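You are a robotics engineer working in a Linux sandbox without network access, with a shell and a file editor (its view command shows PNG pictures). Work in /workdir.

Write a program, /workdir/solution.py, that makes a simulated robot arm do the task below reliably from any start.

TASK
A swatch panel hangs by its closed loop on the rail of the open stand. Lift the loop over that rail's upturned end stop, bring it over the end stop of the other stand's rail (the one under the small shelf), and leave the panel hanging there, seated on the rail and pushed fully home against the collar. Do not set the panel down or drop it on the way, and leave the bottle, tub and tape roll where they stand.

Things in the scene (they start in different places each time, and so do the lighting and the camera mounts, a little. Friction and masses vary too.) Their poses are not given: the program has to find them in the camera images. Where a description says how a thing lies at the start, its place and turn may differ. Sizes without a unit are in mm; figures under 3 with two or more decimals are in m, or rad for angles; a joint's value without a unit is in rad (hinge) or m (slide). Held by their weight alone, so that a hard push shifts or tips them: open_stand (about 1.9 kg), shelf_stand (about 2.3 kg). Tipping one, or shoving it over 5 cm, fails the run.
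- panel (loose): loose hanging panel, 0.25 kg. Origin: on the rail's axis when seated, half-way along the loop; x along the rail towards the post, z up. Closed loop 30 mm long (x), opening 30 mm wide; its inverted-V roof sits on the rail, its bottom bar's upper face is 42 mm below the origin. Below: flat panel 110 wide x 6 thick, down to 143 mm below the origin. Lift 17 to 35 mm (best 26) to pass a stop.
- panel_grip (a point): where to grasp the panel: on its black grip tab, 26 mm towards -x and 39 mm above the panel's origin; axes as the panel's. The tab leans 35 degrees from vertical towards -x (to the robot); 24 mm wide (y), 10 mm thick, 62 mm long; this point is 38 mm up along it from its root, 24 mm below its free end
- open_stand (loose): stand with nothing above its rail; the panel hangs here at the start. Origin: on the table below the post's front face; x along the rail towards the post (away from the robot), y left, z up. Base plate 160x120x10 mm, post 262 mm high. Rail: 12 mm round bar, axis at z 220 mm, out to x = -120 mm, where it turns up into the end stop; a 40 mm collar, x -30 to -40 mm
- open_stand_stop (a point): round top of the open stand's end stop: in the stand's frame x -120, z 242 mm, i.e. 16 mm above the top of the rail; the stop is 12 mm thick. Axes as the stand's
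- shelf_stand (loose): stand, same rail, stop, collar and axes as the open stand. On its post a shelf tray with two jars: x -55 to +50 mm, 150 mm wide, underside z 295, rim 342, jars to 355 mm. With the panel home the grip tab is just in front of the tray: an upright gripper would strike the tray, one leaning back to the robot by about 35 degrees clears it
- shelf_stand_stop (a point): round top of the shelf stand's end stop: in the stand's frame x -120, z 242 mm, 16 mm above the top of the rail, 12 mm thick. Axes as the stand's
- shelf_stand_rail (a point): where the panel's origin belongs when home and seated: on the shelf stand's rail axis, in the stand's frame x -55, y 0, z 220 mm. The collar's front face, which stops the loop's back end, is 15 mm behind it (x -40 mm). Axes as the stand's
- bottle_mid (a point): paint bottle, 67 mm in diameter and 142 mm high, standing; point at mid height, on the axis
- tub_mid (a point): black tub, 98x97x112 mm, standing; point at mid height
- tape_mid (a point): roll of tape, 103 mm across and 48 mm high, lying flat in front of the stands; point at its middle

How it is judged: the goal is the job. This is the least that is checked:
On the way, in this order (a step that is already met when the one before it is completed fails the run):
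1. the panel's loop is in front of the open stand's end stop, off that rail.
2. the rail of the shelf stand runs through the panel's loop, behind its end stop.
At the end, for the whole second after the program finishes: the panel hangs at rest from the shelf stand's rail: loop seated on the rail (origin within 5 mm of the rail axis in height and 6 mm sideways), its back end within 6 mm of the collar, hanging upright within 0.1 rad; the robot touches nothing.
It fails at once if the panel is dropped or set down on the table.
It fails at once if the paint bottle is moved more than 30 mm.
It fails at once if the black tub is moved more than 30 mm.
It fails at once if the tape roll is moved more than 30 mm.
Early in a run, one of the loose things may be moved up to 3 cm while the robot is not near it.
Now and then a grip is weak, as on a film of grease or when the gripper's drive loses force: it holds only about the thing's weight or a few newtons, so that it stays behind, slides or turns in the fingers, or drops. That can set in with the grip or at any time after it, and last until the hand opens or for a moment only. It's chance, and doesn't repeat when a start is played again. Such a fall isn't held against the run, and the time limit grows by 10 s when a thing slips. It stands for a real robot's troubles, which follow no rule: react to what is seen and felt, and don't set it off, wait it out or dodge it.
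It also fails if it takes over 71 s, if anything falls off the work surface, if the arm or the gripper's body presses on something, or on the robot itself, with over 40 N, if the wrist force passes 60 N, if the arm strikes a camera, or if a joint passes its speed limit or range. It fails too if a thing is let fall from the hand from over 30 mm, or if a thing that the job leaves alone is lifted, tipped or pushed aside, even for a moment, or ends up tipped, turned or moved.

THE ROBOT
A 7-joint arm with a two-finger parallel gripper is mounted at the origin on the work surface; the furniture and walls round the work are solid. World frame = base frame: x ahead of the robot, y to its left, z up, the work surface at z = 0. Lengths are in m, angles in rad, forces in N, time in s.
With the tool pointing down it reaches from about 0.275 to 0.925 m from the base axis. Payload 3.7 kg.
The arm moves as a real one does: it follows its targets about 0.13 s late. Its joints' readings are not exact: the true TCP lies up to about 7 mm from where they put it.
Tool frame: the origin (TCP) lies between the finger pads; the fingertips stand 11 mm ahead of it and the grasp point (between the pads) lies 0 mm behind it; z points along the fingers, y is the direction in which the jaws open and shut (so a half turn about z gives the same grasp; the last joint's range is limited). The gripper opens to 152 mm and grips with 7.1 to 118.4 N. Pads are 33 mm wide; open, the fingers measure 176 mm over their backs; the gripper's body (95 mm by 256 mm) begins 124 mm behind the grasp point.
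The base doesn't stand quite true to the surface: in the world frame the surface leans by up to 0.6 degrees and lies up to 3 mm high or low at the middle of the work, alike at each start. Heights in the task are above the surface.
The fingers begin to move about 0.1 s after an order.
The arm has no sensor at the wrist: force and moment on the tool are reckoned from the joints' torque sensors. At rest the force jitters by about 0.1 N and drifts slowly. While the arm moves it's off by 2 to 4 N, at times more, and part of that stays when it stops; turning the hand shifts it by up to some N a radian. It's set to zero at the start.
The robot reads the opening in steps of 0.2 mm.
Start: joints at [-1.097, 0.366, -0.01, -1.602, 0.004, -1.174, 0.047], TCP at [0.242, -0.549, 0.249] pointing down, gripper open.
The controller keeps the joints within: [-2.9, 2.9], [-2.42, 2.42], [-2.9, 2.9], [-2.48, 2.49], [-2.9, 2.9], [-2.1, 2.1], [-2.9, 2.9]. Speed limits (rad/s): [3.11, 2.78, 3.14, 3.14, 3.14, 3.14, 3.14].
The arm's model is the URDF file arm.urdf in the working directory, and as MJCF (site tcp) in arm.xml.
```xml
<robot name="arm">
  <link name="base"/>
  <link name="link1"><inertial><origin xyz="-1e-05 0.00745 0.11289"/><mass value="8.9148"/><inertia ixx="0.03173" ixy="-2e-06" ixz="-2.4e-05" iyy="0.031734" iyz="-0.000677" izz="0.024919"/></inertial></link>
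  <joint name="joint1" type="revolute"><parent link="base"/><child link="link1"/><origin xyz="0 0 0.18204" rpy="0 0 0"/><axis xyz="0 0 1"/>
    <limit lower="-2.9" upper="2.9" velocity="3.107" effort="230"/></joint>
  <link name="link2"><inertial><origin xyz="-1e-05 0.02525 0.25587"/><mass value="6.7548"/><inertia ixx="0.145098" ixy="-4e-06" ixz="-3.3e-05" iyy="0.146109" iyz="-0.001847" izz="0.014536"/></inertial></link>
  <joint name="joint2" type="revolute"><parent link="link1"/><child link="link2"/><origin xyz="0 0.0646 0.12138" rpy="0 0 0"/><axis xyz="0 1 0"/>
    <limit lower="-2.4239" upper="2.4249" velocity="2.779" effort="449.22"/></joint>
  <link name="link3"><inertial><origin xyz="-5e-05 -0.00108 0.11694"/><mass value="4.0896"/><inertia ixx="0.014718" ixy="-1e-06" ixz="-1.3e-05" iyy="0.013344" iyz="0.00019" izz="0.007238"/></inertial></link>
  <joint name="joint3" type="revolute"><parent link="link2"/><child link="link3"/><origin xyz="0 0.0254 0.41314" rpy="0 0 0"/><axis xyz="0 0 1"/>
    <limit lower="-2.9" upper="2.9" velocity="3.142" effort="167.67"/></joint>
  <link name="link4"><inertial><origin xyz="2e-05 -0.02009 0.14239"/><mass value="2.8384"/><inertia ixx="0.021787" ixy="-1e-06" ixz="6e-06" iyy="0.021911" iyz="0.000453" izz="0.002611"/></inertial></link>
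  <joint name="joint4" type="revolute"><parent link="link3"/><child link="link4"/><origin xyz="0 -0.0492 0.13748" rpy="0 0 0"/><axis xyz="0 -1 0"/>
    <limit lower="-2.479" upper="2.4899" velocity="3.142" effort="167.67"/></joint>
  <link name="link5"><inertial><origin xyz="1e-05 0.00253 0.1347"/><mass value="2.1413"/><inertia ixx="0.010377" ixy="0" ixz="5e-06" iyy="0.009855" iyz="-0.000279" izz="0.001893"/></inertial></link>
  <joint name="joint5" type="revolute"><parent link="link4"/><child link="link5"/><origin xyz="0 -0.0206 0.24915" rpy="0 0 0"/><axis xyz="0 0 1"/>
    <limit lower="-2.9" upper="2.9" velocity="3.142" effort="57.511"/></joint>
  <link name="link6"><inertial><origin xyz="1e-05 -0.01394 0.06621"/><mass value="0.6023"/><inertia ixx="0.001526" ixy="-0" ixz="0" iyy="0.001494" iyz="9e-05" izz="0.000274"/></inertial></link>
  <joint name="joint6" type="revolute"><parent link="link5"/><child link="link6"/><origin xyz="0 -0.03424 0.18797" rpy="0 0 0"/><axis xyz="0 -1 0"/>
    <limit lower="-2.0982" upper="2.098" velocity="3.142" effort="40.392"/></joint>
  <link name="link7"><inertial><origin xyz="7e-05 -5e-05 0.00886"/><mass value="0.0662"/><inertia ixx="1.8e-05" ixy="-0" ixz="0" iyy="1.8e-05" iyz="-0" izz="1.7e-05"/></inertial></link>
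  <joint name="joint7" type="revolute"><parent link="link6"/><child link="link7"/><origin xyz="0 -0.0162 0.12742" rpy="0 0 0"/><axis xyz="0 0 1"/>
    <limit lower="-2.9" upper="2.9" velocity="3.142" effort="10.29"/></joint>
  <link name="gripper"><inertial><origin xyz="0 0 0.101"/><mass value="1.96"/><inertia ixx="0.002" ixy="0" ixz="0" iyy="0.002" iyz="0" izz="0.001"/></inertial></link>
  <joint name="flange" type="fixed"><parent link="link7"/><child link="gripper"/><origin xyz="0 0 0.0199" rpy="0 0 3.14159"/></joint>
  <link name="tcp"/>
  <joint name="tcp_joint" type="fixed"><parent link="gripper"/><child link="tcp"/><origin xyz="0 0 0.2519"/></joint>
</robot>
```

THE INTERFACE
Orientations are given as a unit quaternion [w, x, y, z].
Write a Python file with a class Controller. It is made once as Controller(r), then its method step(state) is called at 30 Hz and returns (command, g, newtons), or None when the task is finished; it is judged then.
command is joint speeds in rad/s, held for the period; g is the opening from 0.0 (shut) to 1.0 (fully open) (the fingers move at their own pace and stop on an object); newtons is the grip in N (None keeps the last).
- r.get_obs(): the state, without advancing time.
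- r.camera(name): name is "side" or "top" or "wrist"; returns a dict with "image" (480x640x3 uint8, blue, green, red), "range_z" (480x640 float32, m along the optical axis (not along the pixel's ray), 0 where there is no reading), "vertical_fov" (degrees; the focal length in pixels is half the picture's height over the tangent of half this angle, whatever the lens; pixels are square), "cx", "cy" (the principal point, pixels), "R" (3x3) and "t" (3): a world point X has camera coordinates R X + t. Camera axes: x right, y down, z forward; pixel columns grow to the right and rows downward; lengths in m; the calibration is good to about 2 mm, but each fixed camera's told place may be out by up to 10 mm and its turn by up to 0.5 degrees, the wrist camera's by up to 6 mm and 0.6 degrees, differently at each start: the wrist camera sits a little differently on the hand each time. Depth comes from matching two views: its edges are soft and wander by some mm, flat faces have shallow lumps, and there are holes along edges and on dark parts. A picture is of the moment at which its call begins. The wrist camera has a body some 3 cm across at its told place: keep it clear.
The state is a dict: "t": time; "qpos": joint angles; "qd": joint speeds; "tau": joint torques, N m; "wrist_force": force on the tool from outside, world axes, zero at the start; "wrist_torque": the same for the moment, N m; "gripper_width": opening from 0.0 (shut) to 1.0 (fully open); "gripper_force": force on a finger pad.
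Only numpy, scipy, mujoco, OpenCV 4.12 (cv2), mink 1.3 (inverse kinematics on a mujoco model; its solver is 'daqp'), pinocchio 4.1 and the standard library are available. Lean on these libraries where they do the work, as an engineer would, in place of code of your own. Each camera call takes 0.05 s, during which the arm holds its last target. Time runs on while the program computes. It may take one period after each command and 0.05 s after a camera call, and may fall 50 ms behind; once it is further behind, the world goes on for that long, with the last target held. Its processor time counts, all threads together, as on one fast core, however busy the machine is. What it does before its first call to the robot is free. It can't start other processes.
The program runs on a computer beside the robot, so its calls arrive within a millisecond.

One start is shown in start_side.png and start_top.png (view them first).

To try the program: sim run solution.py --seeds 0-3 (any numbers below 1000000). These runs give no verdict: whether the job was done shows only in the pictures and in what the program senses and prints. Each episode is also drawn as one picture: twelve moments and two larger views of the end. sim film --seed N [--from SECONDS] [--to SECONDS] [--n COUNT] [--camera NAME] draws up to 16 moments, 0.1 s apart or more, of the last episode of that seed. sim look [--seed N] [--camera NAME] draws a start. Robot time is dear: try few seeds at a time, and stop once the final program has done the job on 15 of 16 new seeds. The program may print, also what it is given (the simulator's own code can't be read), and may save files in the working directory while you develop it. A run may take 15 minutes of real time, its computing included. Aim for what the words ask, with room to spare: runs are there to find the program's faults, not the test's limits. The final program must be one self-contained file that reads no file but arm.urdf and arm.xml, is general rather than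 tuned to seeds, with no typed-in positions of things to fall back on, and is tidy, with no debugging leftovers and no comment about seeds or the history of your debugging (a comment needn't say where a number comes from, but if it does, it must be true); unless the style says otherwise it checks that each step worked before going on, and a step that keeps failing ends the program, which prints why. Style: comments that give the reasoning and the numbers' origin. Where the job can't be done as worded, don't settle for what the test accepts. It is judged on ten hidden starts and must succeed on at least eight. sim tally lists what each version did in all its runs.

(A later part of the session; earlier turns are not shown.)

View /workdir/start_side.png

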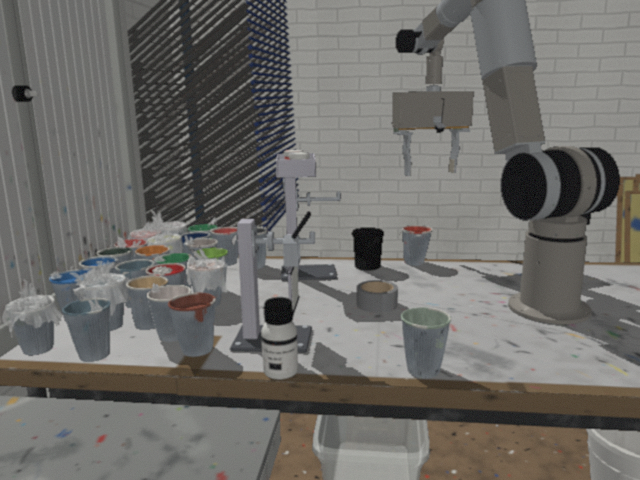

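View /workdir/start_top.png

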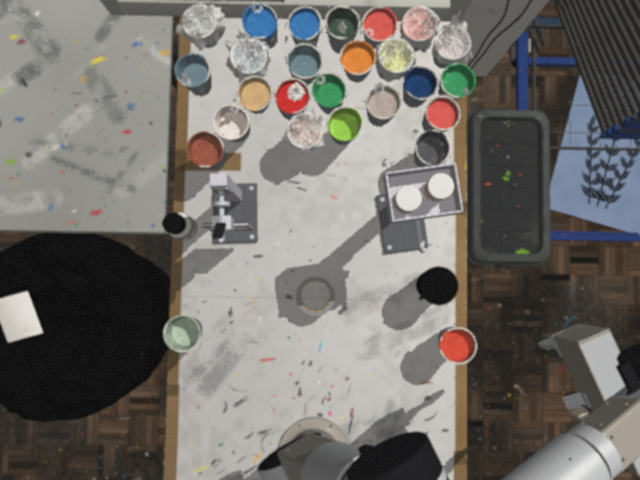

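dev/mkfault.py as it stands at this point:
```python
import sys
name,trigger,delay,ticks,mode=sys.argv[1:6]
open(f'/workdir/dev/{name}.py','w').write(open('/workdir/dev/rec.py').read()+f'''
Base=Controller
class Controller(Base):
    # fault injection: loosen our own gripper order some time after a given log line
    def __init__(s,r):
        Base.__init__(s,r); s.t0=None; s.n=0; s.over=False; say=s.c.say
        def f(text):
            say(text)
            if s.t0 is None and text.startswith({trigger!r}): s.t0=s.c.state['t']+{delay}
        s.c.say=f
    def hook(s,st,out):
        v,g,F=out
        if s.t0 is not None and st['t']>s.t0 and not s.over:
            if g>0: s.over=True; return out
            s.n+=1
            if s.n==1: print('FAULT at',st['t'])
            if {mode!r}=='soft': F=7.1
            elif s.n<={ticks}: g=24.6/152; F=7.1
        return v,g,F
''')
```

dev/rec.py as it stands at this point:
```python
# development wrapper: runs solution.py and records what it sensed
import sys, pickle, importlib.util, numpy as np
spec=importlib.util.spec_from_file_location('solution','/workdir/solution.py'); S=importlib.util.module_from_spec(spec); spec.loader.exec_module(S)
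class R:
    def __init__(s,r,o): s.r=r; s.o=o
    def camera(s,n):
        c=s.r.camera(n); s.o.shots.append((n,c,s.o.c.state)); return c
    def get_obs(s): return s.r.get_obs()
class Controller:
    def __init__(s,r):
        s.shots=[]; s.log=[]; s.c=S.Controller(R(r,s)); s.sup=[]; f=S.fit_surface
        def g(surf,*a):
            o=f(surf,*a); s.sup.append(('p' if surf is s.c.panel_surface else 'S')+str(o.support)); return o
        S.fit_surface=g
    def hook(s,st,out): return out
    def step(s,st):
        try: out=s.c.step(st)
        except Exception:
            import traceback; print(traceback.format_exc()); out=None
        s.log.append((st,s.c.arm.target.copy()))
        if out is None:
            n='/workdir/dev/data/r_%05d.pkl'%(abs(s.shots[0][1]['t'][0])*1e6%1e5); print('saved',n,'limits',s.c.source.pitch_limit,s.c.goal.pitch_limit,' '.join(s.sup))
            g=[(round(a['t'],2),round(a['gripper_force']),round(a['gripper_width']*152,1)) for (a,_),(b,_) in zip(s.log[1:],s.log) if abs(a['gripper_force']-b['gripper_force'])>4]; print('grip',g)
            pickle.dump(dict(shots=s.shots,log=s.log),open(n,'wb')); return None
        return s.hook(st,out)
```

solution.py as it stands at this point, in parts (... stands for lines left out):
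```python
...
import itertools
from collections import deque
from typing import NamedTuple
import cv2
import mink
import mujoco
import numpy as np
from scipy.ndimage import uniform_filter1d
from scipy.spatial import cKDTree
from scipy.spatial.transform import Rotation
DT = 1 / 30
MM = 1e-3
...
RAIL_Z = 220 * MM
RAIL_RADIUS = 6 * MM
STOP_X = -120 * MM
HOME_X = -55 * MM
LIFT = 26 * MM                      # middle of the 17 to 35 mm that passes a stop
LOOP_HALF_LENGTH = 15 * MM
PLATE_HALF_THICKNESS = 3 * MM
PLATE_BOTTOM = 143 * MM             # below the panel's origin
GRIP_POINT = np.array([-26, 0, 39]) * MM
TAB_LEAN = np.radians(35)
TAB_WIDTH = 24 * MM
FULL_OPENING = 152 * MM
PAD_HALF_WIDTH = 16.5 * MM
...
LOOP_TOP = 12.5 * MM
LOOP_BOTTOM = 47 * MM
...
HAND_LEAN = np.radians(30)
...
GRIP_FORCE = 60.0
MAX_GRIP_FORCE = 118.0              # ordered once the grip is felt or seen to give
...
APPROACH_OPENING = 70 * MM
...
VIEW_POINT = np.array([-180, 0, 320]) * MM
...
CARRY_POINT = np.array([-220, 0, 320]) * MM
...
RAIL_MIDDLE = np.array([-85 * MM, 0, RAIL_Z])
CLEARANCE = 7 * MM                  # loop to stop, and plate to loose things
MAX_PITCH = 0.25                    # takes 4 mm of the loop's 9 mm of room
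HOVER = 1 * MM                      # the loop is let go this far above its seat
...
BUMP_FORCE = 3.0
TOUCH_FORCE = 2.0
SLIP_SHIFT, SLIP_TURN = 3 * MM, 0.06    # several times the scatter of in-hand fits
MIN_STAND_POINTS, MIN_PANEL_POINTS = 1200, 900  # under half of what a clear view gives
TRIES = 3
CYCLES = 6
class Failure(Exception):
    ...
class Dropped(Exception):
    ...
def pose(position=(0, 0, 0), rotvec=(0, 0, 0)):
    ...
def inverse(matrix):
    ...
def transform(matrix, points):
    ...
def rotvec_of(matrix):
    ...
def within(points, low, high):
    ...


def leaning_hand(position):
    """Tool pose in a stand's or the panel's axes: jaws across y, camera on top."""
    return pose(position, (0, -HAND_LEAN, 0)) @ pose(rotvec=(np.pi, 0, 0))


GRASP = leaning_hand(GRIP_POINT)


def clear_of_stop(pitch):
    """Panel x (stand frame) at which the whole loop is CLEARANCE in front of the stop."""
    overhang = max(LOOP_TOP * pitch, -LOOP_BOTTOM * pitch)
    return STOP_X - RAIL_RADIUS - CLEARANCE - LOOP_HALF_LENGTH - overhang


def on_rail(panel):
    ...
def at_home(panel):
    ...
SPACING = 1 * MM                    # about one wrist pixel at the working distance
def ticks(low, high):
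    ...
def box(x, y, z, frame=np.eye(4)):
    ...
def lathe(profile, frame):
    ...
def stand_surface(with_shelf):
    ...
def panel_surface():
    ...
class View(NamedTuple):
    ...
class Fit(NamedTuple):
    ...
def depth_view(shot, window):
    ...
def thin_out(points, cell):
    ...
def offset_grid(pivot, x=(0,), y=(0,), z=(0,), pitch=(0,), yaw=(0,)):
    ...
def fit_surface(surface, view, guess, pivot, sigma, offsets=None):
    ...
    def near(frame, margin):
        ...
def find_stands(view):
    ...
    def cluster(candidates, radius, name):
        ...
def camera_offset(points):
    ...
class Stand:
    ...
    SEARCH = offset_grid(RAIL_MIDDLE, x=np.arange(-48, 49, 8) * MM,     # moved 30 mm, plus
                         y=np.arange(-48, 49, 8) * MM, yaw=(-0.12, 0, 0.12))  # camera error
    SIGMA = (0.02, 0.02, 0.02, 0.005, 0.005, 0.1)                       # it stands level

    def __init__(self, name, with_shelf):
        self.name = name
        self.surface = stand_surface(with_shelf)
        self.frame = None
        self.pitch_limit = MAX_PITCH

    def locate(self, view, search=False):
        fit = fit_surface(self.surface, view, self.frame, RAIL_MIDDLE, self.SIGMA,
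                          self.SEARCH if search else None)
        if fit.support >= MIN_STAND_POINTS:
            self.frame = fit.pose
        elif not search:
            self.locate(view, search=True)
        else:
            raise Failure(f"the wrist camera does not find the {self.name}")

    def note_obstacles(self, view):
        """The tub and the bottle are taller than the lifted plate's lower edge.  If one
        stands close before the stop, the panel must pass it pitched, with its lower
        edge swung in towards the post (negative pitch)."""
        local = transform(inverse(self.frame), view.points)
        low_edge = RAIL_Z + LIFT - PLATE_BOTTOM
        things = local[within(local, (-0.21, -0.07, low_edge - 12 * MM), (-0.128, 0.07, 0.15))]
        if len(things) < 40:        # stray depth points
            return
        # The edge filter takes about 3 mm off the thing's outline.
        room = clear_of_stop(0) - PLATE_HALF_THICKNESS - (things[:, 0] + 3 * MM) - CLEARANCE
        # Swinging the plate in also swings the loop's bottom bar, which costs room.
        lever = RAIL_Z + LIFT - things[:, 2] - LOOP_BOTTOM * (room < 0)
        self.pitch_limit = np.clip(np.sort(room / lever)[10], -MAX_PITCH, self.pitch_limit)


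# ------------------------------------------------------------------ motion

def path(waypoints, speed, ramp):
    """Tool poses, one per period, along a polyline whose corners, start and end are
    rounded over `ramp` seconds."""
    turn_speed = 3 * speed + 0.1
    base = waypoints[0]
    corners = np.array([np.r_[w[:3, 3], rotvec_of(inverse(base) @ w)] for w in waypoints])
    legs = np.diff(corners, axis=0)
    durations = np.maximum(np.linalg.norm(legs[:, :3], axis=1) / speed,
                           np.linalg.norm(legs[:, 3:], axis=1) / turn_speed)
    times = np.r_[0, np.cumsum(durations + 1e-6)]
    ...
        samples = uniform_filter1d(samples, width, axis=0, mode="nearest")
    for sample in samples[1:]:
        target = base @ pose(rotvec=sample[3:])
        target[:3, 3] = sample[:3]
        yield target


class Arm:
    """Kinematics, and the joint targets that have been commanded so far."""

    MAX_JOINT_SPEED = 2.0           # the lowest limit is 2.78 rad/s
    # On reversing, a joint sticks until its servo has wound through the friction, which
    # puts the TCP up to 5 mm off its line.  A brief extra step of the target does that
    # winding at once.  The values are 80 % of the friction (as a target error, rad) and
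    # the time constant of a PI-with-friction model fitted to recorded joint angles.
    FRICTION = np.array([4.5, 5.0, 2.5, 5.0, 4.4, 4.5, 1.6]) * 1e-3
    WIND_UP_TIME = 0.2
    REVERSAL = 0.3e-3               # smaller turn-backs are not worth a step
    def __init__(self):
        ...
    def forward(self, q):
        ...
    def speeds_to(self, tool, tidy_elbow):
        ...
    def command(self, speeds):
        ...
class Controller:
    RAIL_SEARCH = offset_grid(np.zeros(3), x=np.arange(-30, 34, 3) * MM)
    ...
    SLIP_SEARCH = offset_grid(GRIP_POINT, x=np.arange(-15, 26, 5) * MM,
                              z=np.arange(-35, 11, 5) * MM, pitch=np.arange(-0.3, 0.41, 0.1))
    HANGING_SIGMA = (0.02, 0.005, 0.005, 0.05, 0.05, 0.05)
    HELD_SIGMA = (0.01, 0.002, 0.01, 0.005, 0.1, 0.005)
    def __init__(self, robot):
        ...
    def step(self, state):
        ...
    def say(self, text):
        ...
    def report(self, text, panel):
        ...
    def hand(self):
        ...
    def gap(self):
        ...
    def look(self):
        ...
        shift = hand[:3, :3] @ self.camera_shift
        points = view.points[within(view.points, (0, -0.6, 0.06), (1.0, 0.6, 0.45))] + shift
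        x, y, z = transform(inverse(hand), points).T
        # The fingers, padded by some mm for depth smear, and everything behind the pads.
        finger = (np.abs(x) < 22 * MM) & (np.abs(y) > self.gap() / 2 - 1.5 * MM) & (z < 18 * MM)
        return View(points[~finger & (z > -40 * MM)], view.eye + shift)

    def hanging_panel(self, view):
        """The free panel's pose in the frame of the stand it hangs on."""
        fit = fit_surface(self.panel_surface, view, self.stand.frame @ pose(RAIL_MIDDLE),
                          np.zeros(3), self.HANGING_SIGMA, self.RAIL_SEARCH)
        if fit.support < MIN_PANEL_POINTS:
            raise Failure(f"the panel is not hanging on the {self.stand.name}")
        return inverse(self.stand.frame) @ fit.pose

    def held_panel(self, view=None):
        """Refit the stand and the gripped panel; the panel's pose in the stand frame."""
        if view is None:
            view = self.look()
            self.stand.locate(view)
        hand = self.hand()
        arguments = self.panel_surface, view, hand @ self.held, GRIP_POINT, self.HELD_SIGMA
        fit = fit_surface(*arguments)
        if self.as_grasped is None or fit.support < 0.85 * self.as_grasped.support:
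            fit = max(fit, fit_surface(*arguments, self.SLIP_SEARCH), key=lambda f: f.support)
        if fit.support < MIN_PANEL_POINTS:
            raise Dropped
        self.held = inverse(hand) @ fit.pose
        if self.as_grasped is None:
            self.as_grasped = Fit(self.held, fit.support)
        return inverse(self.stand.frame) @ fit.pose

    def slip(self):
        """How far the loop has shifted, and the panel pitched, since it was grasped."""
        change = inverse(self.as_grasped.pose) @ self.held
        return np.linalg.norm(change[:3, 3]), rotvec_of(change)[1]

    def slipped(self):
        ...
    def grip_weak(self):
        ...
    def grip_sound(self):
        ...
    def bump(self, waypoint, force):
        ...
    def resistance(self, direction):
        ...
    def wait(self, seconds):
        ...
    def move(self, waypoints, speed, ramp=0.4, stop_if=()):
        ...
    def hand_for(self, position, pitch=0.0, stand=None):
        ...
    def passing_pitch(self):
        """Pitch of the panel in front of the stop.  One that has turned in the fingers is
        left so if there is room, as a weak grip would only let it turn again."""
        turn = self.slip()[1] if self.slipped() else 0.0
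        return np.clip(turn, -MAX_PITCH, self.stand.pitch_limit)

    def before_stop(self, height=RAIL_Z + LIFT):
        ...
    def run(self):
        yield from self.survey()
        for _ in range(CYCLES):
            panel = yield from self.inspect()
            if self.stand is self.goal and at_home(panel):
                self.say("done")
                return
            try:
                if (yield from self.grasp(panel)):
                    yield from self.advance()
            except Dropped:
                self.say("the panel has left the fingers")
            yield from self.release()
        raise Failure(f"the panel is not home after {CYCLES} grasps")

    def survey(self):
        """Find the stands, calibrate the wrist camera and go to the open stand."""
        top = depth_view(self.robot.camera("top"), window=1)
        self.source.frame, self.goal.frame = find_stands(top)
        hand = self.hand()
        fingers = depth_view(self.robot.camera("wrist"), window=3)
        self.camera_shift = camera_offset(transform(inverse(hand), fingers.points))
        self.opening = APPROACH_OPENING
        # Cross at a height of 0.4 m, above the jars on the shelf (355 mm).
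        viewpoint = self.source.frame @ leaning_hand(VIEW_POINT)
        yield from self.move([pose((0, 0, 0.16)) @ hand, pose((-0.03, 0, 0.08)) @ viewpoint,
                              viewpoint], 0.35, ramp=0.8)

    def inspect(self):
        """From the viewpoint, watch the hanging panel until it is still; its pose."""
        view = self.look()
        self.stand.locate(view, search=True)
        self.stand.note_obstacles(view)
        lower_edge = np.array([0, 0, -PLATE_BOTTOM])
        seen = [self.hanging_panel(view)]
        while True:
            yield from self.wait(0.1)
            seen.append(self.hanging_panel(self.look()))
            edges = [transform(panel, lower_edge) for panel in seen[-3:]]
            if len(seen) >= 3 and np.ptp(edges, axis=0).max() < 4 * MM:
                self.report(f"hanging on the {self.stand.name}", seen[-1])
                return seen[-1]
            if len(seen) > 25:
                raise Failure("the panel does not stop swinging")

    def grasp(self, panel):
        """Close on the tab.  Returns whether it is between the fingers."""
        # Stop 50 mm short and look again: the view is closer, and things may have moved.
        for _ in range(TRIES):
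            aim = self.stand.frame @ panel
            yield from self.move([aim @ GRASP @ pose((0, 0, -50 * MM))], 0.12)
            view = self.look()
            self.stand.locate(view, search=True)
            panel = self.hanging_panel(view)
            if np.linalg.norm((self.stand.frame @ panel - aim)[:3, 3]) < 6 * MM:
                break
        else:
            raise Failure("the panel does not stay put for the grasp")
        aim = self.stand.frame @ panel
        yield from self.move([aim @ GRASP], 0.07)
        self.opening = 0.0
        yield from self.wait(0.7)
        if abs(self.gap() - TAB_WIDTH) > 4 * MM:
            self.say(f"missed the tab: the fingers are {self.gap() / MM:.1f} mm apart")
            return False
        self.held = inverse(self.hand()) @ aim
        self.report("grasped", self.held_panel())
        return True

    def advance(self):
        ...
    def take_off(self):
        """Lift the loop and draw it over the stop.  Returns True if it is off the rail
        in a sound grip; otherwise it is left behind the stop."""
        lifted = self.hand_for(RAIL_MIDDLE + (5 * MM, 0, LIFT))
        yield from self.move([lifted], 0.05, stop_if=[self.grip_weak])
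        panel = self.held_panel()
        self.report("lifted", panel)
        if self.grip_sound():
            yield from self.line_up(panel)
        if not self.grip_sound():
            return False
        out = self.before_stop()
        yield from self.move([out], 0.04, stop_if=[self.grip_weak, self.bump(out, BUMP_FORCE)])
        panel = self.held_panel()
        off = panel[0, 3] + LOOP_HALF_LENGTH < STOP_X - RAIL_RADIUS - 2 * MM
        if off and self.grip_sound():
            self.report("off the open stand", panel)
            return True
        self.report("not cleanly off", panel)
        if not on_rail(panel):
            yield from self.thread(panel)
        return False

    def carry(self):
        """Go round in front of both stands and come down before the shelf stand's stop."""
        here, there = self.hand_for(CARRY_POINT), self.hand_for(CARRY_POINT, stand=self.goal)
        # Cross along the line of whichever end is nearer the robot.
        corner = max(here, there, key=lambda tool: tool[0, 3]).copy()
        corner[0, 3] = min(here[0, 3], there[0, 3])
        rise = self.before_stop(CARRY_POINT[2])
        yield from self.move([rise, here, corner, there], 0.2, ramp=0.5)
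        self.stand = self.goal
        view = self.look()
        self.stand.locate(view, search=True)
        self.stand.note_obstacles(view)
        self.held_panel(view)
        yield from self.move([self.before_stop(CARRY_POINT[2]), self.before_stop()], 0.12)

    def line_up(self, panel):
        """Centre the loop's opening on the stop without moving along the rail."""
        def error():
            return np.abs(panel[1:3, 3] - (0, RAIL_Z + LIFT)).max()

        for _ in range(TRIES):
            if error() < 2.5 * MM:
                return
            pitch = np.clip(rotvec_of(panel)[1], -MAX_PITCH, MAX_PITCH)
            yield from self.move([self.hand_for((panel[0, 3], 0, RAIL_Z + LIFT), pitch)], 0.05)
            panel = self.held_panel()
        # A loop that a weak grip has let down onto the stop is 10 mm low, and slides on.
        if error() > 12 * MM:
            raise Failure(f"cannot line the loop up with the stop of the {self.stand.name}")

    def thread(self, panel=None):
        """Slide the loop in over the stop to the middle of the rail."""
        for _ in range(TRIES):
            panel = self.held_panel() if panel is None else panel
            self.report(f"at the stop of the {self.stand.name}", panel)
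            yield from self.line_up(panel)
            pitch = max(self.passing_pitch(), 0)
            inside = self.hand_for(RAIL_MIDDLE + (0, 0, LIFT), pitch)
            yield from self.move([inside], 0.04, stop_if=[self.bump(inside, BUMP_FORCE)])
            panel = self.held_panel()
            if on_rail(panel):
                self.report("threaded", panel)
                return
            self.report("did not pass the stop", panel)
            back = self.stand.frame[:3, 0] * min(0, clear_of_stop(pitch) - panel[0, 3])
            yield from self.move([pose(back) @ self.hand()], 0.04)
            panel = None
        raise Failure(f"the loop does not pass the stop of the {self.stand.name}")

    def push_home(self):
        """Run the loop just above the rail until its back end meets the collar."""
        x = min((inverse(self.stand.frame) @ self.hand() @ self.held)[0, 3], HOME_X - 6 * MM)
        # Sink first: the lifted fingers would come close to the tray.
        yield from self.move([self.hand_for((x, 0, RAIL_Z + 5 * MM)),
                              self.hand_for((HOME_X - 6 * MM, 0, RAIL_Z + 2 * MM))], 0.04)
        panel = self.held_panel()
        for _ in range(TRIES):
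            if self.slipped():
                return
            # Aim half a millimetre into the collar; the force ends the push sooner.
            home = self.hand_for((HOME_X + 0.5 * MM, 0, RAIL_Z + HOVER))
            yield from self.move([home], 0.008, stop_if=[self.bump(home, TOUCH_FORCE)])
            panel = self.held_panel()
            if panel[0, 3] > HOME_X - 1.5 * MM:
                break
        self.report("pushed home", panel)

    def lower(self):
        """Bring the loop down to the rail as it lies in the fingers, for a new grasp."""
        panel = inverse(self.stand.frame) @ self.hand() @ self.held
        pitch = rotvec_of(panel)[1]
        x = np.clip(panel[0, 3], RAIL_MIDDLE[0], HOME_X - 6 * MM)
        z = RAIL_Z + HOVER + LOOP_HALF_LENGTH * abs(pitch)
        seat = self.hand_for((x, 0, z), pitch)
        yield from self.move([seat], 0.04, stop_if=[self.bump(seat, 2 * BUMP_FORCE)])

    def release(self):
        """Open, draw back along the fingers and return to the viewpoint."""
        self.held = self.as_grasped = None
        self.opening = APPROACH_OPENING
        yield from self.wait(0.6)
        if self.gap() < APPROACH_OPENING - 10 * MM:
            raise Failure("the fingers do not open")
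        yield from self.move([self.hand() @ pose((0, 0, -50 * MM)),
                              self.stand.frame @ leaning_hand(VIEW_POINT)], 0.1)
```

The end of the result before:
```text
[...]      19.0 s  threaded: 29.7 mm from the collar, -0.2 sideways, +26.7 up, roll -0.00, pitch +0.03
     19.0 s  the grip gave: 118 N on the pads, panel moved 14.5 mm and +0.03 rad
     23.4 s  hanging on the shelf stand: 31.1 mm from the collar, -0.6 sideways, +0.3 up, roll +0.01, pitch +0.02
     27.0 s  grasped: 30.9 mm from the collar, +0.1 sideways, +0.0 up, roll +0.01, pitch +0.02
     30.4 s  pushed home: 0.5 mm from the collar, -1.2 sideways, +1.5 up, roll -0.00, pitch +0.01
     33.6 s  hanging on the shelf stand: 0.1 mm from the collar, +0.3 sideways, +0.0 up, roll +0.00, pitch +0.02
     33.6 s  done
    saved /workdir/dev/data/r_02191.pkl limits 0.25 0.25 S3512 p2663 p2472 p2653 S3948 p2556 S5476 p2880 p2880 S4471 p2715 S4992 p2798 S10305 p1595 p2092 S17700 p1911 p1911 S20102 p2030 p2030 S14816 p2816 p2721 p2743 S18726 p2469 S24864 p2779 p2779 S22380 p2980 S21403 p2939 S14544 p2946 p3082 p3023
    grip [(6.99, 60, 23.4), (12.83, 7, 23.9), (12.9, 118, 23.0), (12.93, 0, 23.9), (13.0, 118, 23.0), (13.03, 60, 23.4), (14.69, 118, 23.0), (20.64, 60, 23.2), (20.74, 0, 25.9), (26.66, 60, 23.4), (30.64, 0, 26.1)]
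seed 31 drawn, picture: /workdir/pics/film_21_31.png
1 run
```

```bash
cd /workdir; sed -i "s|            elif s.n<={ticks}: g=24.6/152; F=7.1|            elif {mode!r}=='light':\n                # hold the pad force near a few newtons through the opening order\n                s.w=getattr(s,'w',23.7)+float(np.clip(0.01*(st['gripper_force']-{ticks}),-0.02,0.02)); g=s.w/152; F=7.1\n                if s.n%30==0: print('   pad',round(st['gripper_force'],1),round(s.w,2))\n            elif s.n<={ticks}: g=24.6/152; F=7.1|" dev/mkfault.py
python dev/mkfault.py fc "off the open" 0.5 2.5 light; python dev/mkfault.py fd "lifted" 1.25 3 open; python dev/mkfault.py fe "off the open" 1.8 10 open
sim run dev/fc.py --seeds 32 > dev/o1 & sim run dev/fd.py --seeds 33 > dev/o2 & sim run dev/fe.py --seeds 34 > dev/o3; wait; cat dev/o1 dev/o2 dev/o3
```

```text
seed 32: ran (20.21 s, 1.06 s of it while the program computed)
  peaks (forces smoothed over 0.04 s; joint_speed as a share of its limit): {'wrist_N': 4.88, 'joint_speed': 0.28}
  printed:
      4.1 s  hanging on the open stand: 23.7 mm from the collar, +0.3 sideways, +0.1 up, roll +0.01, pitch +0.01
      7.6 s  grasped: 23.1 mm from the collar, +0.9 sideways, +0.2 up, roll +0.02, pitch +0.02
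      9.0 s  lifted: 24.6 mm from the collar, -0.8 sideways, +26.7 up, roll -0.00, pitch +0.00
     11.6 s  off the open stand: 92.9 mm from the collar, +0.9 sideways, +27.3 up, roll -0.00, pitch +0.00
    FAULT at 12.1167
       pad 0.0 23.56
       pad 0.0 22.96
     14.9 s  the panel has left the fingers
     18.6 s  giving up: the panel is not hanging on the shelf stand
    saved /workdir/dev/data/r_18749.pkl limits 0.25 0.25 S3465 p2728 p2678 p2677 S3760 p2372 S5540 p2801 p2801 S4402 p2859 S4817 p2613 S9144 p0 p0 S15236 p208
    grip [(7.29, 60, 23.4), (12.15, 7, 23.9)]
seed 32 drawn, picture: /workdir/pics/film_23_32.png
1 run
seed 33: ran (36.24 s, 1.62 s of it while the program computed)
  peaks (forces smoothed over 0.04 s; joint_speed as a share of its limit): {'wrist_N': 5.46, 'joint_speed': 0.3}
  printed:
      4.1 s  hanging on the open stand: 21.5 mm from the collar, +0.8 sideways, -0.4 up, roll +0.02, pitch +0.02
      7.7 s  grasped: 21.1 mm from the collar, +0.7 sideways, +0.3 up, roll +0.03, pitch +0.01
      8.3 s  lifted: 21.3 mm from the collar, +0.9 sideways, +0.3 up, roll +0.02, pitch +0.01
      8.3 s  the grip gave: 6 N on the pads, panel moved 0.3 mm and -0.00 rad
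     12.0 s  hanging on the open stand: 21.3 mm from the collar, +0.9 sideways, +0.1 up, roll +0.02, pitch +0.02
     15.6 s  grasped: 21.5 mm from the collar, +0.5 sideways, +0.3 up, roll +0.02, pitch +0.02
     17.0 s  lifted: 24.8 mm from the collar, -0.6 sideways, +27.0 up, roll -0.00, pitch +0.01
     19.5 s  off the open stand: 92.7 mm from the collar, +0.5 sideways, +26.2 up, roll -0.00, pitch -0.01
     25.5 s  at the stop of the shelf stand: 91.3 mm from the collar, +0.3 sideways, +26.5 up, roll -0.00, pitch -0.00
     27.9 s  threaded: 29.9 mm from the collar, -0.0 sideways, +26.9 up, roll -0.00, pitch +0.01
     31.6 s  pushed home: 0.3 mm from the collar, +0.4 sideways, +1.8 up, roll +0.00, pitch +0.00
     34.9 s  hanging on the shelf stand: 0.8 mm from the collar, -0.3 sideways, -0.0 up, roll -0.00, pitch +0.01
     34.9 s  done
    saved /workdir/dev/data/r_31927.pkl limits 0.25 0.25 S3442 p2623 p2737 p2729 S4022 p2670 S5696 p2497 p2497 S5686 p2750 S3603 p2944 p2934 p2885 S4005 p2673 S5584 p2486 p2486 S4379 p2614 S5147 p2362 S9404 p2519 S19016 p2692 S22849 p2571 S22096 p2784 S21294 p2819 S14849 p3121 p3076 p3007
    grip [(7.36, 60, 23.4), (7.56, 25, 23.7), (7.59, 9, 23.9), (9.38, 0, 26.4), (15.27, 60, 23.4), (31.89, 0, 26.1)]
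seed 33 drawn, picture: /workdir/pics/film_25_33.png
1 run
seed 34: ran (20.57 s, 1.07 s of it while the program computed)
  peaks (forces smoothed over 0.04 s; joint_speed as a share of its limit): {'wrist_N': 4.62, 'joint_speed': 0.39}
  printed:
      4.7 s  hanging on the open stand: 6.5 mm from the collar, +0.4 sideways, +0.3 up, roll +0.01, pitch +0.01
      8.5 s  grasped: 6.2 mm from the collar, +0.1 sideways, +0.4 up, roll +0.01, pitch +0.01
     10.0 s  lifted: 25.0 mm from the collar, +0.5 sideways, +26.8 up, roll -0.00, pitch +0.00
     12.5 s  off the open stand: 92.3 mm from the collar, +0.2 sideways, +26.9 up, roll -0.00, pitch +0.00
    FAULT at 14.35
     14.9 s  the panel has left the fingers
     19.1 s  giving up: the panel is not hanging on the open stand
    saved /workdir/dev/data/r_11929.pkl limits 0.25 0.25 S3163 p2808 p2742 p2749 S3847 p2527 S5482 p2939 p2939 S4297 p2664 S4795 p2749 S3738 p316
    grip [(8.17, 60, 23.4), (14.38, 7, 23.9), (14.48, 0, 24.2)]
seed 34 drawn, picture: /workdir/pics/film_24_34.png
1 run
```

View /workdir/pics/film_23_32.png

View /workdir/pics/film_24_34.png

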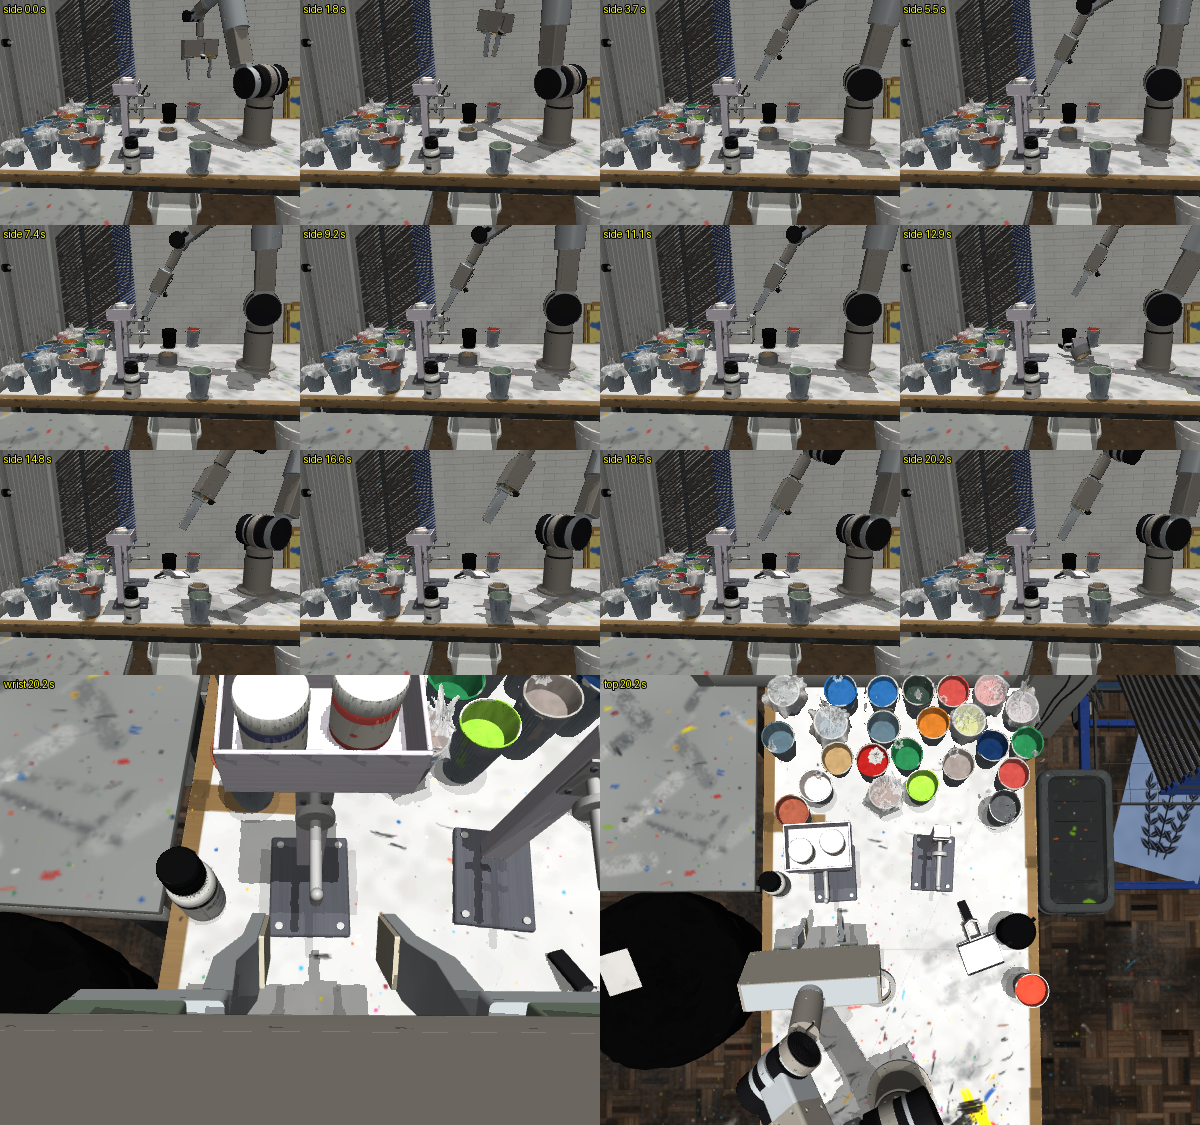

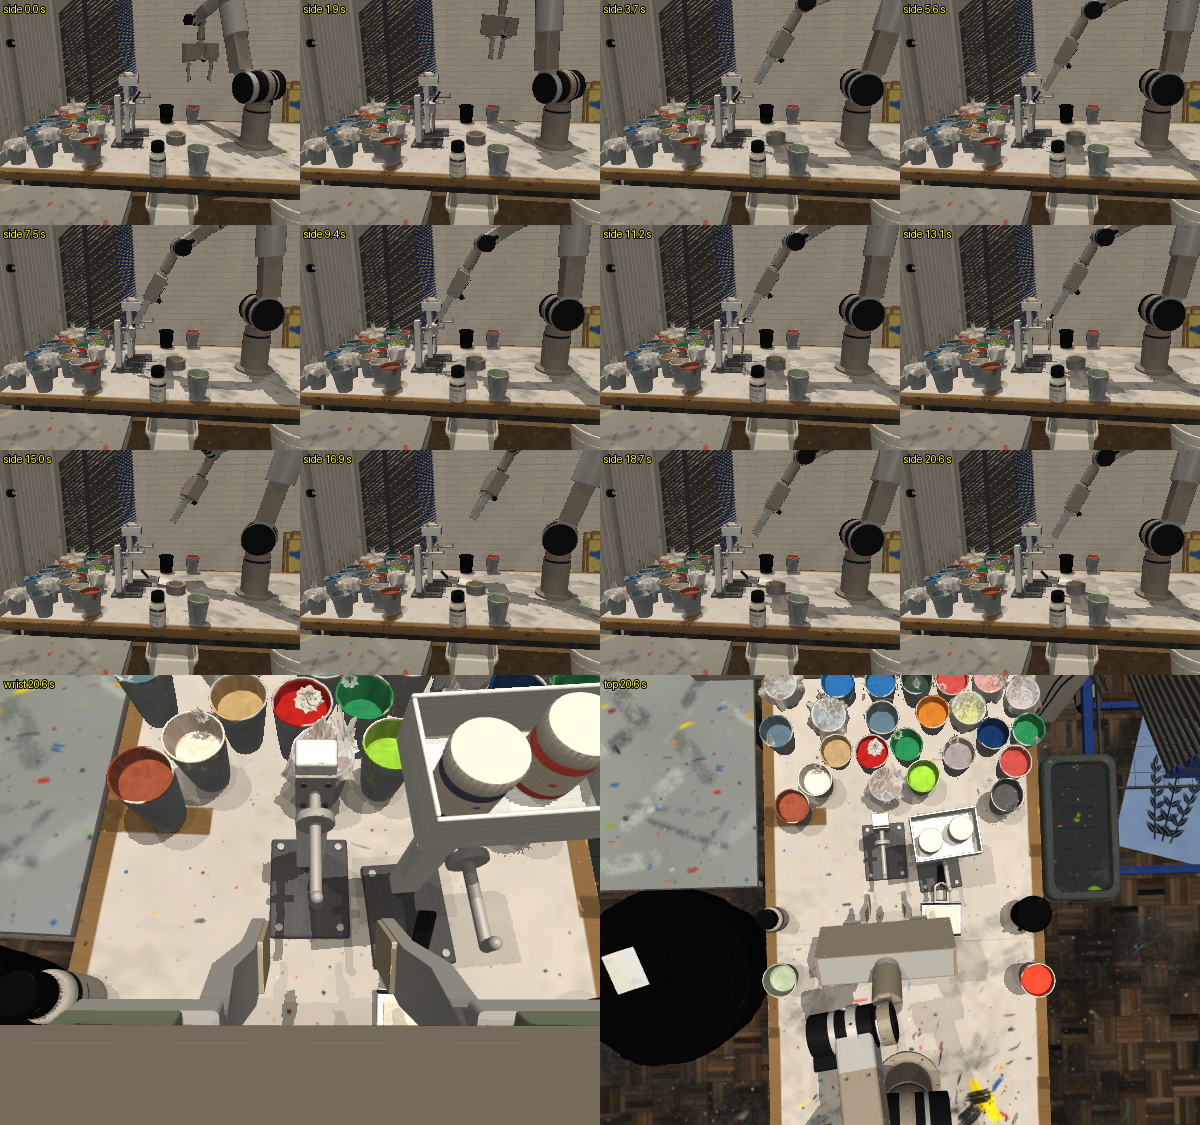

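```bash
cd /workdir; python - <<'E'
s=open('solution.py').read()
def rep(a,b):
    global s
    assert s.count(a)==1,(a,s.count(a)); s=s.replace(a,b)
# obstacles are remembered in the world frame
rep("        self.pitch_limit = MAX_PITCH\n","        self.obstacles = np.empty((0, 3))\n")
a=s.index("    def note_obstacles"); b=s.index("# ------------------------------------------------------------------ motion")
s=s[:a]+'''    def note_obstacles(self, view):
        """Remember what stands before the stop and reaches within 12 mm of the lifted
        plate's lower edge, as the tub and the bottle can."""
        low_edge = RAIL_Z + LIFT - PLATE_BOTTOM
        local = transform(inverse(self.frame), view.points)
        close = within(local, (-0.21, -0.07, low_edge - 12 * MM), (-0.128, 0.07, 0.15))
        if close.sum() >= 40:       # fewer are stray depth points
            self.obstacles = np.vstack([self.obstacles, view.points[close]])

    def pitch_limit(self):
        """Largest pitch at which the plate keeps off the obstacles while the loop is in
        front of the stop.  Negative pitch swings its lower edge in towards the post."""
        if len(self.obstacles) == 0:
            return MAX_PITCH
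        x, _, z = transform(inverse(self.frame), self.obstacles).T
        # The edge filter takes about 3 mm off an obstacle's outline.
        room = clear_of_stop(0) - PLATE_HALF_THICKNESS - (x + 3 * MM) - CLEARANCE
        # Swinging the plate in also swings the loop's bottom bar, which costs room.
        lever = RAIL_Z + LIFT - z - LOOP_BOTTOM * (room < 0)
        return np.clip(np.sort(room / lever)[10], -MAX_PITCH, MAX_PITCH)    # 10 may be noise


'''+s[b:]
rep("self.stand.pitch_limit)","self.stand.pitch_limit())")
rep('''class Arm:
''','''def round_the_front(here, there):
    """Waypoints between two stands that cross along the line of whichever end is
    nearer the robot, since a straight line could cut through the nearer stand."""
    corner = max(here, there, key=lambda tool: tool[0, 3]).copy()
    corner[0, 3] = min(here[0, 3], there[0, 3])
    return [here, corner, there]


class Arm:
''')
rep('''        here, there = self.hand_for(CARRY_POINT), self.hand_for(CARRY_POINT, stand=self.goal)
        # Cross along the line of whichever end is nearer the robot.
        corner = max(here, there, key=lambda tool: tool[0, 3]).copy()
        corner[0, 3] = min(here[0, 3], there[0, 3])
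        rise = self.before_stop(CARRY_POINT[2])
        yield from self.move([rise, here, corner, there], 0.2, ramp=0.5)
        self.stand = self.goal
        view = self.look()
        self.stand.locate(view, search=True)
        self.stand.note_obstacles(view)
        self.held_panel(view)
''','''        across = round_the_front(self.hand_for(CARRY_POINT),
                                 self.hand_for(CARRY_POINT, stand=self.goal))
        yield from self.move([self.before_stop(CARRY_POINT[2]), *across], 0.2, ramp=0.5)
        self.stand = self.goal
        self.held_panel(self.look_over(self.goal))
''')
rep('''    def hanging_panel(self, view):''','''    def look_over(self, stand):
        """Look at a stand that may have been moved, and at what is in front of it."""
        view = self.look()
        stand.locate(view, search=True)
        stand.note_obstacles(view)
        return view

    def hanging_panel(self, view):''')
rep('''        view = self.look()
        self.stand.locate(view, search=True)
        self.stand.note_obstacles(view)
        lower_edge = np.array([0, 0, -PLATE_BOTTOM])
        seen = [self.hanging_panel(view)]
''','''        lower_edge = np.array([0, 0, -PLATE_BOTTOM])
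        seen = [self.hanging_panel(self.look_over(self.stand))]
''')
rep('''            view = self.look()
            self.stand.locate(view, search=True)
            panel = self.hanging_panel(view)
''','''            panel = self.hanging_panel(self.look_over(self.stand))
''')
rep('''        """Find the stands, calibrate the wrist camera and go to the open stand."""''',
'''        """Find the stands, calibrate the wrist camera and go to the open stand by way of
        the other one, whose foreground the carried panel will partly hide."""''')
rep('''        viewpoint = self.source.frame @ leaning_hand(VIEW_POINT)
        yield from self.move([pose((0, 0, 0.16)) @ hand, pose((-0.03, 0, 0.08)) @ viewpoint,
                              viewpoint], 0.35, ramp=0.8)
''','''        viewpoint = self.goal.viewpoint()
        yield from self.move([pose((0, 0, 0.16)) @ hand, pose((-0.03, 0, 0.08)) @ viewpoint,
                              viewpoint], 0.35, ramp=0.8)
        self.look_over(self.goal)
        yield from self.move(round_the_front(viewpoint, self.source.viewpoint()), 0.25, ramp=0.6)
''')
rep('''    def locate(self, view''','''    def viewpoint(self):
        return self.frame @ leaning_hand(VIEW_POINT)

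    def locate(self, view''')
rep('''        yield from self.move([self.hand() @ pose((0, 0, -50 * MM)),
                              self.stand.frame @ leaning_hand(VIEW_POINT)], 0.1)''',
'''        yield from self.move([self.hand() @ STAND_OFF, self.stand.viewpoint()], 0.1)''')
rep("aim @ GRASP @ pose((0, 0, -50 * MM))]","aim @ GRASP @ STAND_OFF]")
rep("GRASP = leaning_hand(GRIP_POINT)\n","GRASP = leaning_hand(GRIP_POINT)\nSTAND_OFF = pose((0, 0, -50 * MM))  # back along the fingers, tips 15 mm off the tab's end\n")
rep("# Stop 50 mm short and look again","# Stop short and look again")
rep("        yield from self.move([aim @ GRASP], 0.07)\n","        grip = aim @ GRASP\n        yield from self.move([grip], 0.07, stop_if=[self.bump(grip, 2 * BUMP_FORCE)])\n")
rep('''                self.say("the panel has left the fingers")
''','''                # Over a rail it has merely fallen onto it, and can be grasped again.
                x, y, _ = self.expected_panel()[:3, 3]
                if x < STOP_X or abs(y) > 20 * MM:
                    raise Failure("the panel fell out of the fingers between the rails, "
                                  "and this program cannot pick it up from the table")
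                self.say("the panel has slid out of the fingers over the rail")
''')
rep('''    def slip(self):''','''    def expected_panel(self):
        """The gripped panel's pose in the stand frame, going by its last fit."""
        return inverse(self.stand.frame) @ self.hand() @ self.held

    def slip(self):''')
rep("min((inverse(self.stand.frame) @ self.hand() @ self.held)[0, 3],","min(self.expected_panel()[0, 3],")
rep("        panel = inverse(self.stand.frame) @ self.hand() @ self.held\n        pitch","        panel = self.expected_panel()\n        pitch")
a=s.index("        def error():"); b=s.index("    def thread(self")
s=s[:a]+'''        def error():
            return np.abs(panel[1:3, 3] - (0, RAIL_Z + LIFT))

        # Lifting again and again with a weak grip would only draw the fingers off the tab.
        for _ in range(TRIES if self.grip_sound() else 1):
            if error().max() < 2.5 * MM:
                return
            pitch = np.clip(rotvec_of(panel)[1], -MAX_PITCH, MAX_PITCH)
            yield from self.move([self.hand_for((panel[0, 3], 0, RAIL_Z + LIFT), pitch)], 0.05)
            panel = self.held_panel()
        # 6 mm sideways still passes; a loop that has sunk onto the stop is 10 mm low.
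        if self.grip_sound() and np.any(error() > (6 * MM, 12 * MM)):
            raise Failure(f"cannot line the loop up with the stop of the {self.stand.name}")

'''+s[b:]
rep('''        # 6 mm sideways still passes; a loop that has sunk onto the stop is 10 mm low.
        if self.grip_sound() and np.any(error() > (6 * MM, 12 * MM)):''','''        # 6 mm still passes.  A slipping panel's best chance is to go on regardless.
        if self.grip_sound() and error().max() > 6 * MM:''')
rep('''            return np.abs(panel[1:3, 3] - (0, RAIL_Z + LIFT))
''','''            return np.abs(panel[1:3, 3] - (0, RAIL_Z + LIFT)).max()
''')
s=s.replace("error().max()","error()")
open('solution.py','w').write(s)
s=open('dev/rec.py').read()
s=s.replace("pitch_limit,","pitch_limit(),"); open('dev/rec.py','w').write(s)
s=open('dev/mkfault.py').read()
s=s.replace("g=24.6/152; F=7.1\n","g=24.6/152; F=7.1\n            elif {mode!r}=='opensoft': F=7.1\n"); open('dev/mkfault.py','w').write(s)
import pickle,glob,cv2,numpy as np
rows=[]
for f in ['21505','30036','14759','22932','12819','07047']:
    d=pickle.load(open(f'dev/data/r_{f}.pkl','rb')); I=[c['image'][130:290,240:430].astype(int) for n,c,s in d['shots'][-3:]]
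    rows.append(np.vstack([I[0],np.clip(abs(I[0]-I[1])*4,0,255),np.clip(abs(I[1]-I[2])*4,0,255)]).astype(np.uint8))
cv2.imwrite('dev/v.png',cv2.resize(np.hstack(rows),None,fx=1.7,fy=1.7))
E
python dev/mkfault.py fc "off the open" 1.0 2 opensoft; python dev/mkfault.py fd "lifted" 1.25 3 open
sim run dev/fc.py --seeds 32 > dev/o1 & sim run dev/fd.py --seeds 33 > dev/o2 & sim run dev/rec.py --seeds 23 > dev/o3; wait; cat dev/o1 dev/o2 dev/o3
```

View /workdir/dev/v.png

```text
seed 32: ran (17.35 s, 0.78 s of it while the program computed)
  peaks (forces smoothed over 0.04 s; joint_speed as a share of its limit): {'wrist_N': 5.08, 'joint_speed': 0.33}
  printed:
      7.2 s  hanging on the open stand: 23.7 mm from the collar, +1.2 sideways, +0.0 up, roll +0.00, pitch +0.01
     10.8 s  grasped: 23.0 mm from the collar, +0.3 sideways, +0.3 up, roll +0.02, pitch +0.01
     12.2 s  lifted: 24.8 mm from the collar, +0.8 sideways, +26.7 up, roll -0.00, pitch +0.01
     14.7 s  off the open stand: 92.5 mm from the collar, -0.3 sideways, +27.1 up, roll -0.00, pitch -0.01
    FAULT at 15.75
     16.1 s  giving up: the panel fell out of the fingers between the rails, and this program cannot pick it up from the table
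    saved /workdir/dev/data/r_18749.pkl limits 0.25 0.25 S13752 S3596 p2919 p2696 p2686 S3852 p2368 S5537 p2764 p2764 S4415 p2738 S4874 p2663
    grip [(10.51, 60, 23.4), (15.78, 7, 23.9), (15.88, 0, 24.2)]
seed 32 drawn, picture: /workdir/pics/film_28_32.png
1 run
seed 33: ran (45.74 s, 1.82 s of it while the program computed)
  peaks (forces smoothed over 0.04 s; joint_speed as a share of its limit): {'wrist_N': 5.09, 'joint_speed': 0.4}
  printed:
      7.9 s  hanging on the open stand: 21.3 mm from the collar, +0.8 sideways, +0.0 up, roll +0.02, pitch +0.02
     11.5 s  grasped: 20.9 mm from the collar, +0.7 sideways, +0.3 up, roll +0.02, pitch +0.01
     12.8 s  lifted: 24.7 mm from the collar, +0.5 sideways, +26.9 up, roll -0.00, pitch -0.01
    FAULT at 14.125
     14.7 s  not cleanly off: 65.2 mm from the collar, -0.6 sideways, +16.8 up, roll -0.00, pitch +0.04
     14.7 s  at the stop of the open stand: 65.2 mm from the collar, -0.6 sideways, +16.8 up, roll -0.00, pitch +0.04
     17.5 s  threaded: 29.6 mm from the collar, -0.5 sideways, +27.0 up, roll -0.00, pitch +0.04
     17.5 s  the grip gave: 118 N on the pads, panel moved 11.2 mm and +0.04 rad
     21.7 s  hanging on the open stand: 30.1 mm from the collar, +1.3 sideways, +0.0 up, roll +0.02, pitch +0.01
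     25.2 s  grasped: 29.3 mm from the collar, +0.6 sideways, +0.5 up, roll +0.02, pitch +0.01
     26.6 s  lifted: 25.1 mm from the collar, +0.1 sideways, +26.9 up, roll -0.00, pitch +0.01
     29.0 s  off the open stand: 92.2 mm from the collar, -0.8 sideways, +26.7 up, roll -0.00, pitch -0.01
     35.0 s  at the stop of the shelf stand: 91.7 mm from the collar, +0.4 sideways, +26.9 up, roll -0.00, pitch +0.00
     37.4 s  threaded: 29.9 mm from the collar, +0.2 sideways, +27.0 up, roll +0.00, pitch +0.00
     41.1 s  pushed home: 0.3 mm from the collar, +0.1 sideways, +1.6 up, roll +0.00, pitch +0.01
     44.4 s  hanging on the shelf stand: 0.7 mm from the collar, -0.1 sideways, +0.2 up, roll -0.01, pitch +0.02
     44.4 s  done
    saved /workdir/dev/data/r_31927.pkl limits 0.25 0.23380745513864656 S14478 S3431 p2718 p2744 p2729 S3972 p2703 S5642 p2669 p2669 S4464 p2603 S4811 p2080 p2081 S4379 p1879 p1879 S4099 p1759 p1759 S3612 p2746 p2879 p2802 S4073 p2713 S5625 p2645 p2645 S4399 p2655 S5012 p2687 S9804 p2579 S18981 p2602 S22985 p2716 S22123 p2762 S20954 p2844 S14763 p3079 p3117 p3023
    grip [(11.12, 60, 23.4), (14.16, 7, 23.9), (14.26, 0, 24.2), (14.36, 118, 23.2), (14.39, 60, 23.4), (14.87, 118, 23.0), (19.02, 60, 23.4), (19.12, 0, 26.1), (24.84, 60, 23.4), (41.42, 0, 26.1)]
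seed 33 drawn, picture: /workdir/pics/film_26_33.png
1 run
seed 23: ran (29.52 s, 1.95 s of it while the program computed)
  peaks (forces smoothed over 0.04 s; joint_speed as a share of its limit): {'wrist_N': 4.62, 'joint_speed': 0.35}
  printed:
      6.0 s  hanging on the open stand: 23.0 mm from the collar, -0.3 sideways, +0.8 up, roll +0.01, pitch +0.03
      9.4 s  grasped: 22.4 mm from the collar, +0.3 sideways, +0.1 up, roll +0.01, pitch +0.02
     10.9 s  lifted: 24.7 mm from the collar, -0.4 sideways, +27.2 up, roll -0.00, pitch +0.00
     13.4 s  off the open stand: 92.1 mm from the collar, +0.9 sideways, +27.3 up, roll +0.00, pitch +0.00
     18.4 s  at the stop of the shelf stand: 92.5 mm from the collar, -0.4 sideways, +26.4 up, roll -0.00, pitch -0.01
     20.8 s  threaded: 29.6 mm from the collar, -0.6 sideways, +26.2 up, roll +0.00, pitch -0.00
     24.7 s  pushed home: -0.2 mm from the collar, -0.4 sideways, +1.3 up, roll -0.00, pitch +0.01
     28.2 s  hanging on the shelf stand: 0.6 mm from the collar, -0.2 sideways, +0.2 up, roll +0.00, pitch +0.02
     28.2 s  done
    saved /workdir/dev/data/r_26187.pkl limits 0.25 0.25 S13746 S3485 p2796 p2768 p2765 S3953 p2462 S5482 p3011 p3011 S4278 p2827 S4916 p2759 S9944 p2823 S18933 p2708 S22496 p2819 S22192 p2921 S21480 p2943 S14383 p3004 p2950 p3019
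    grip [(9.11, 60, 23.4), (25.07, 0, 26.1)]
seed 23 drawn, picture: /workdir/pics/film_27_23.png
1 run
```

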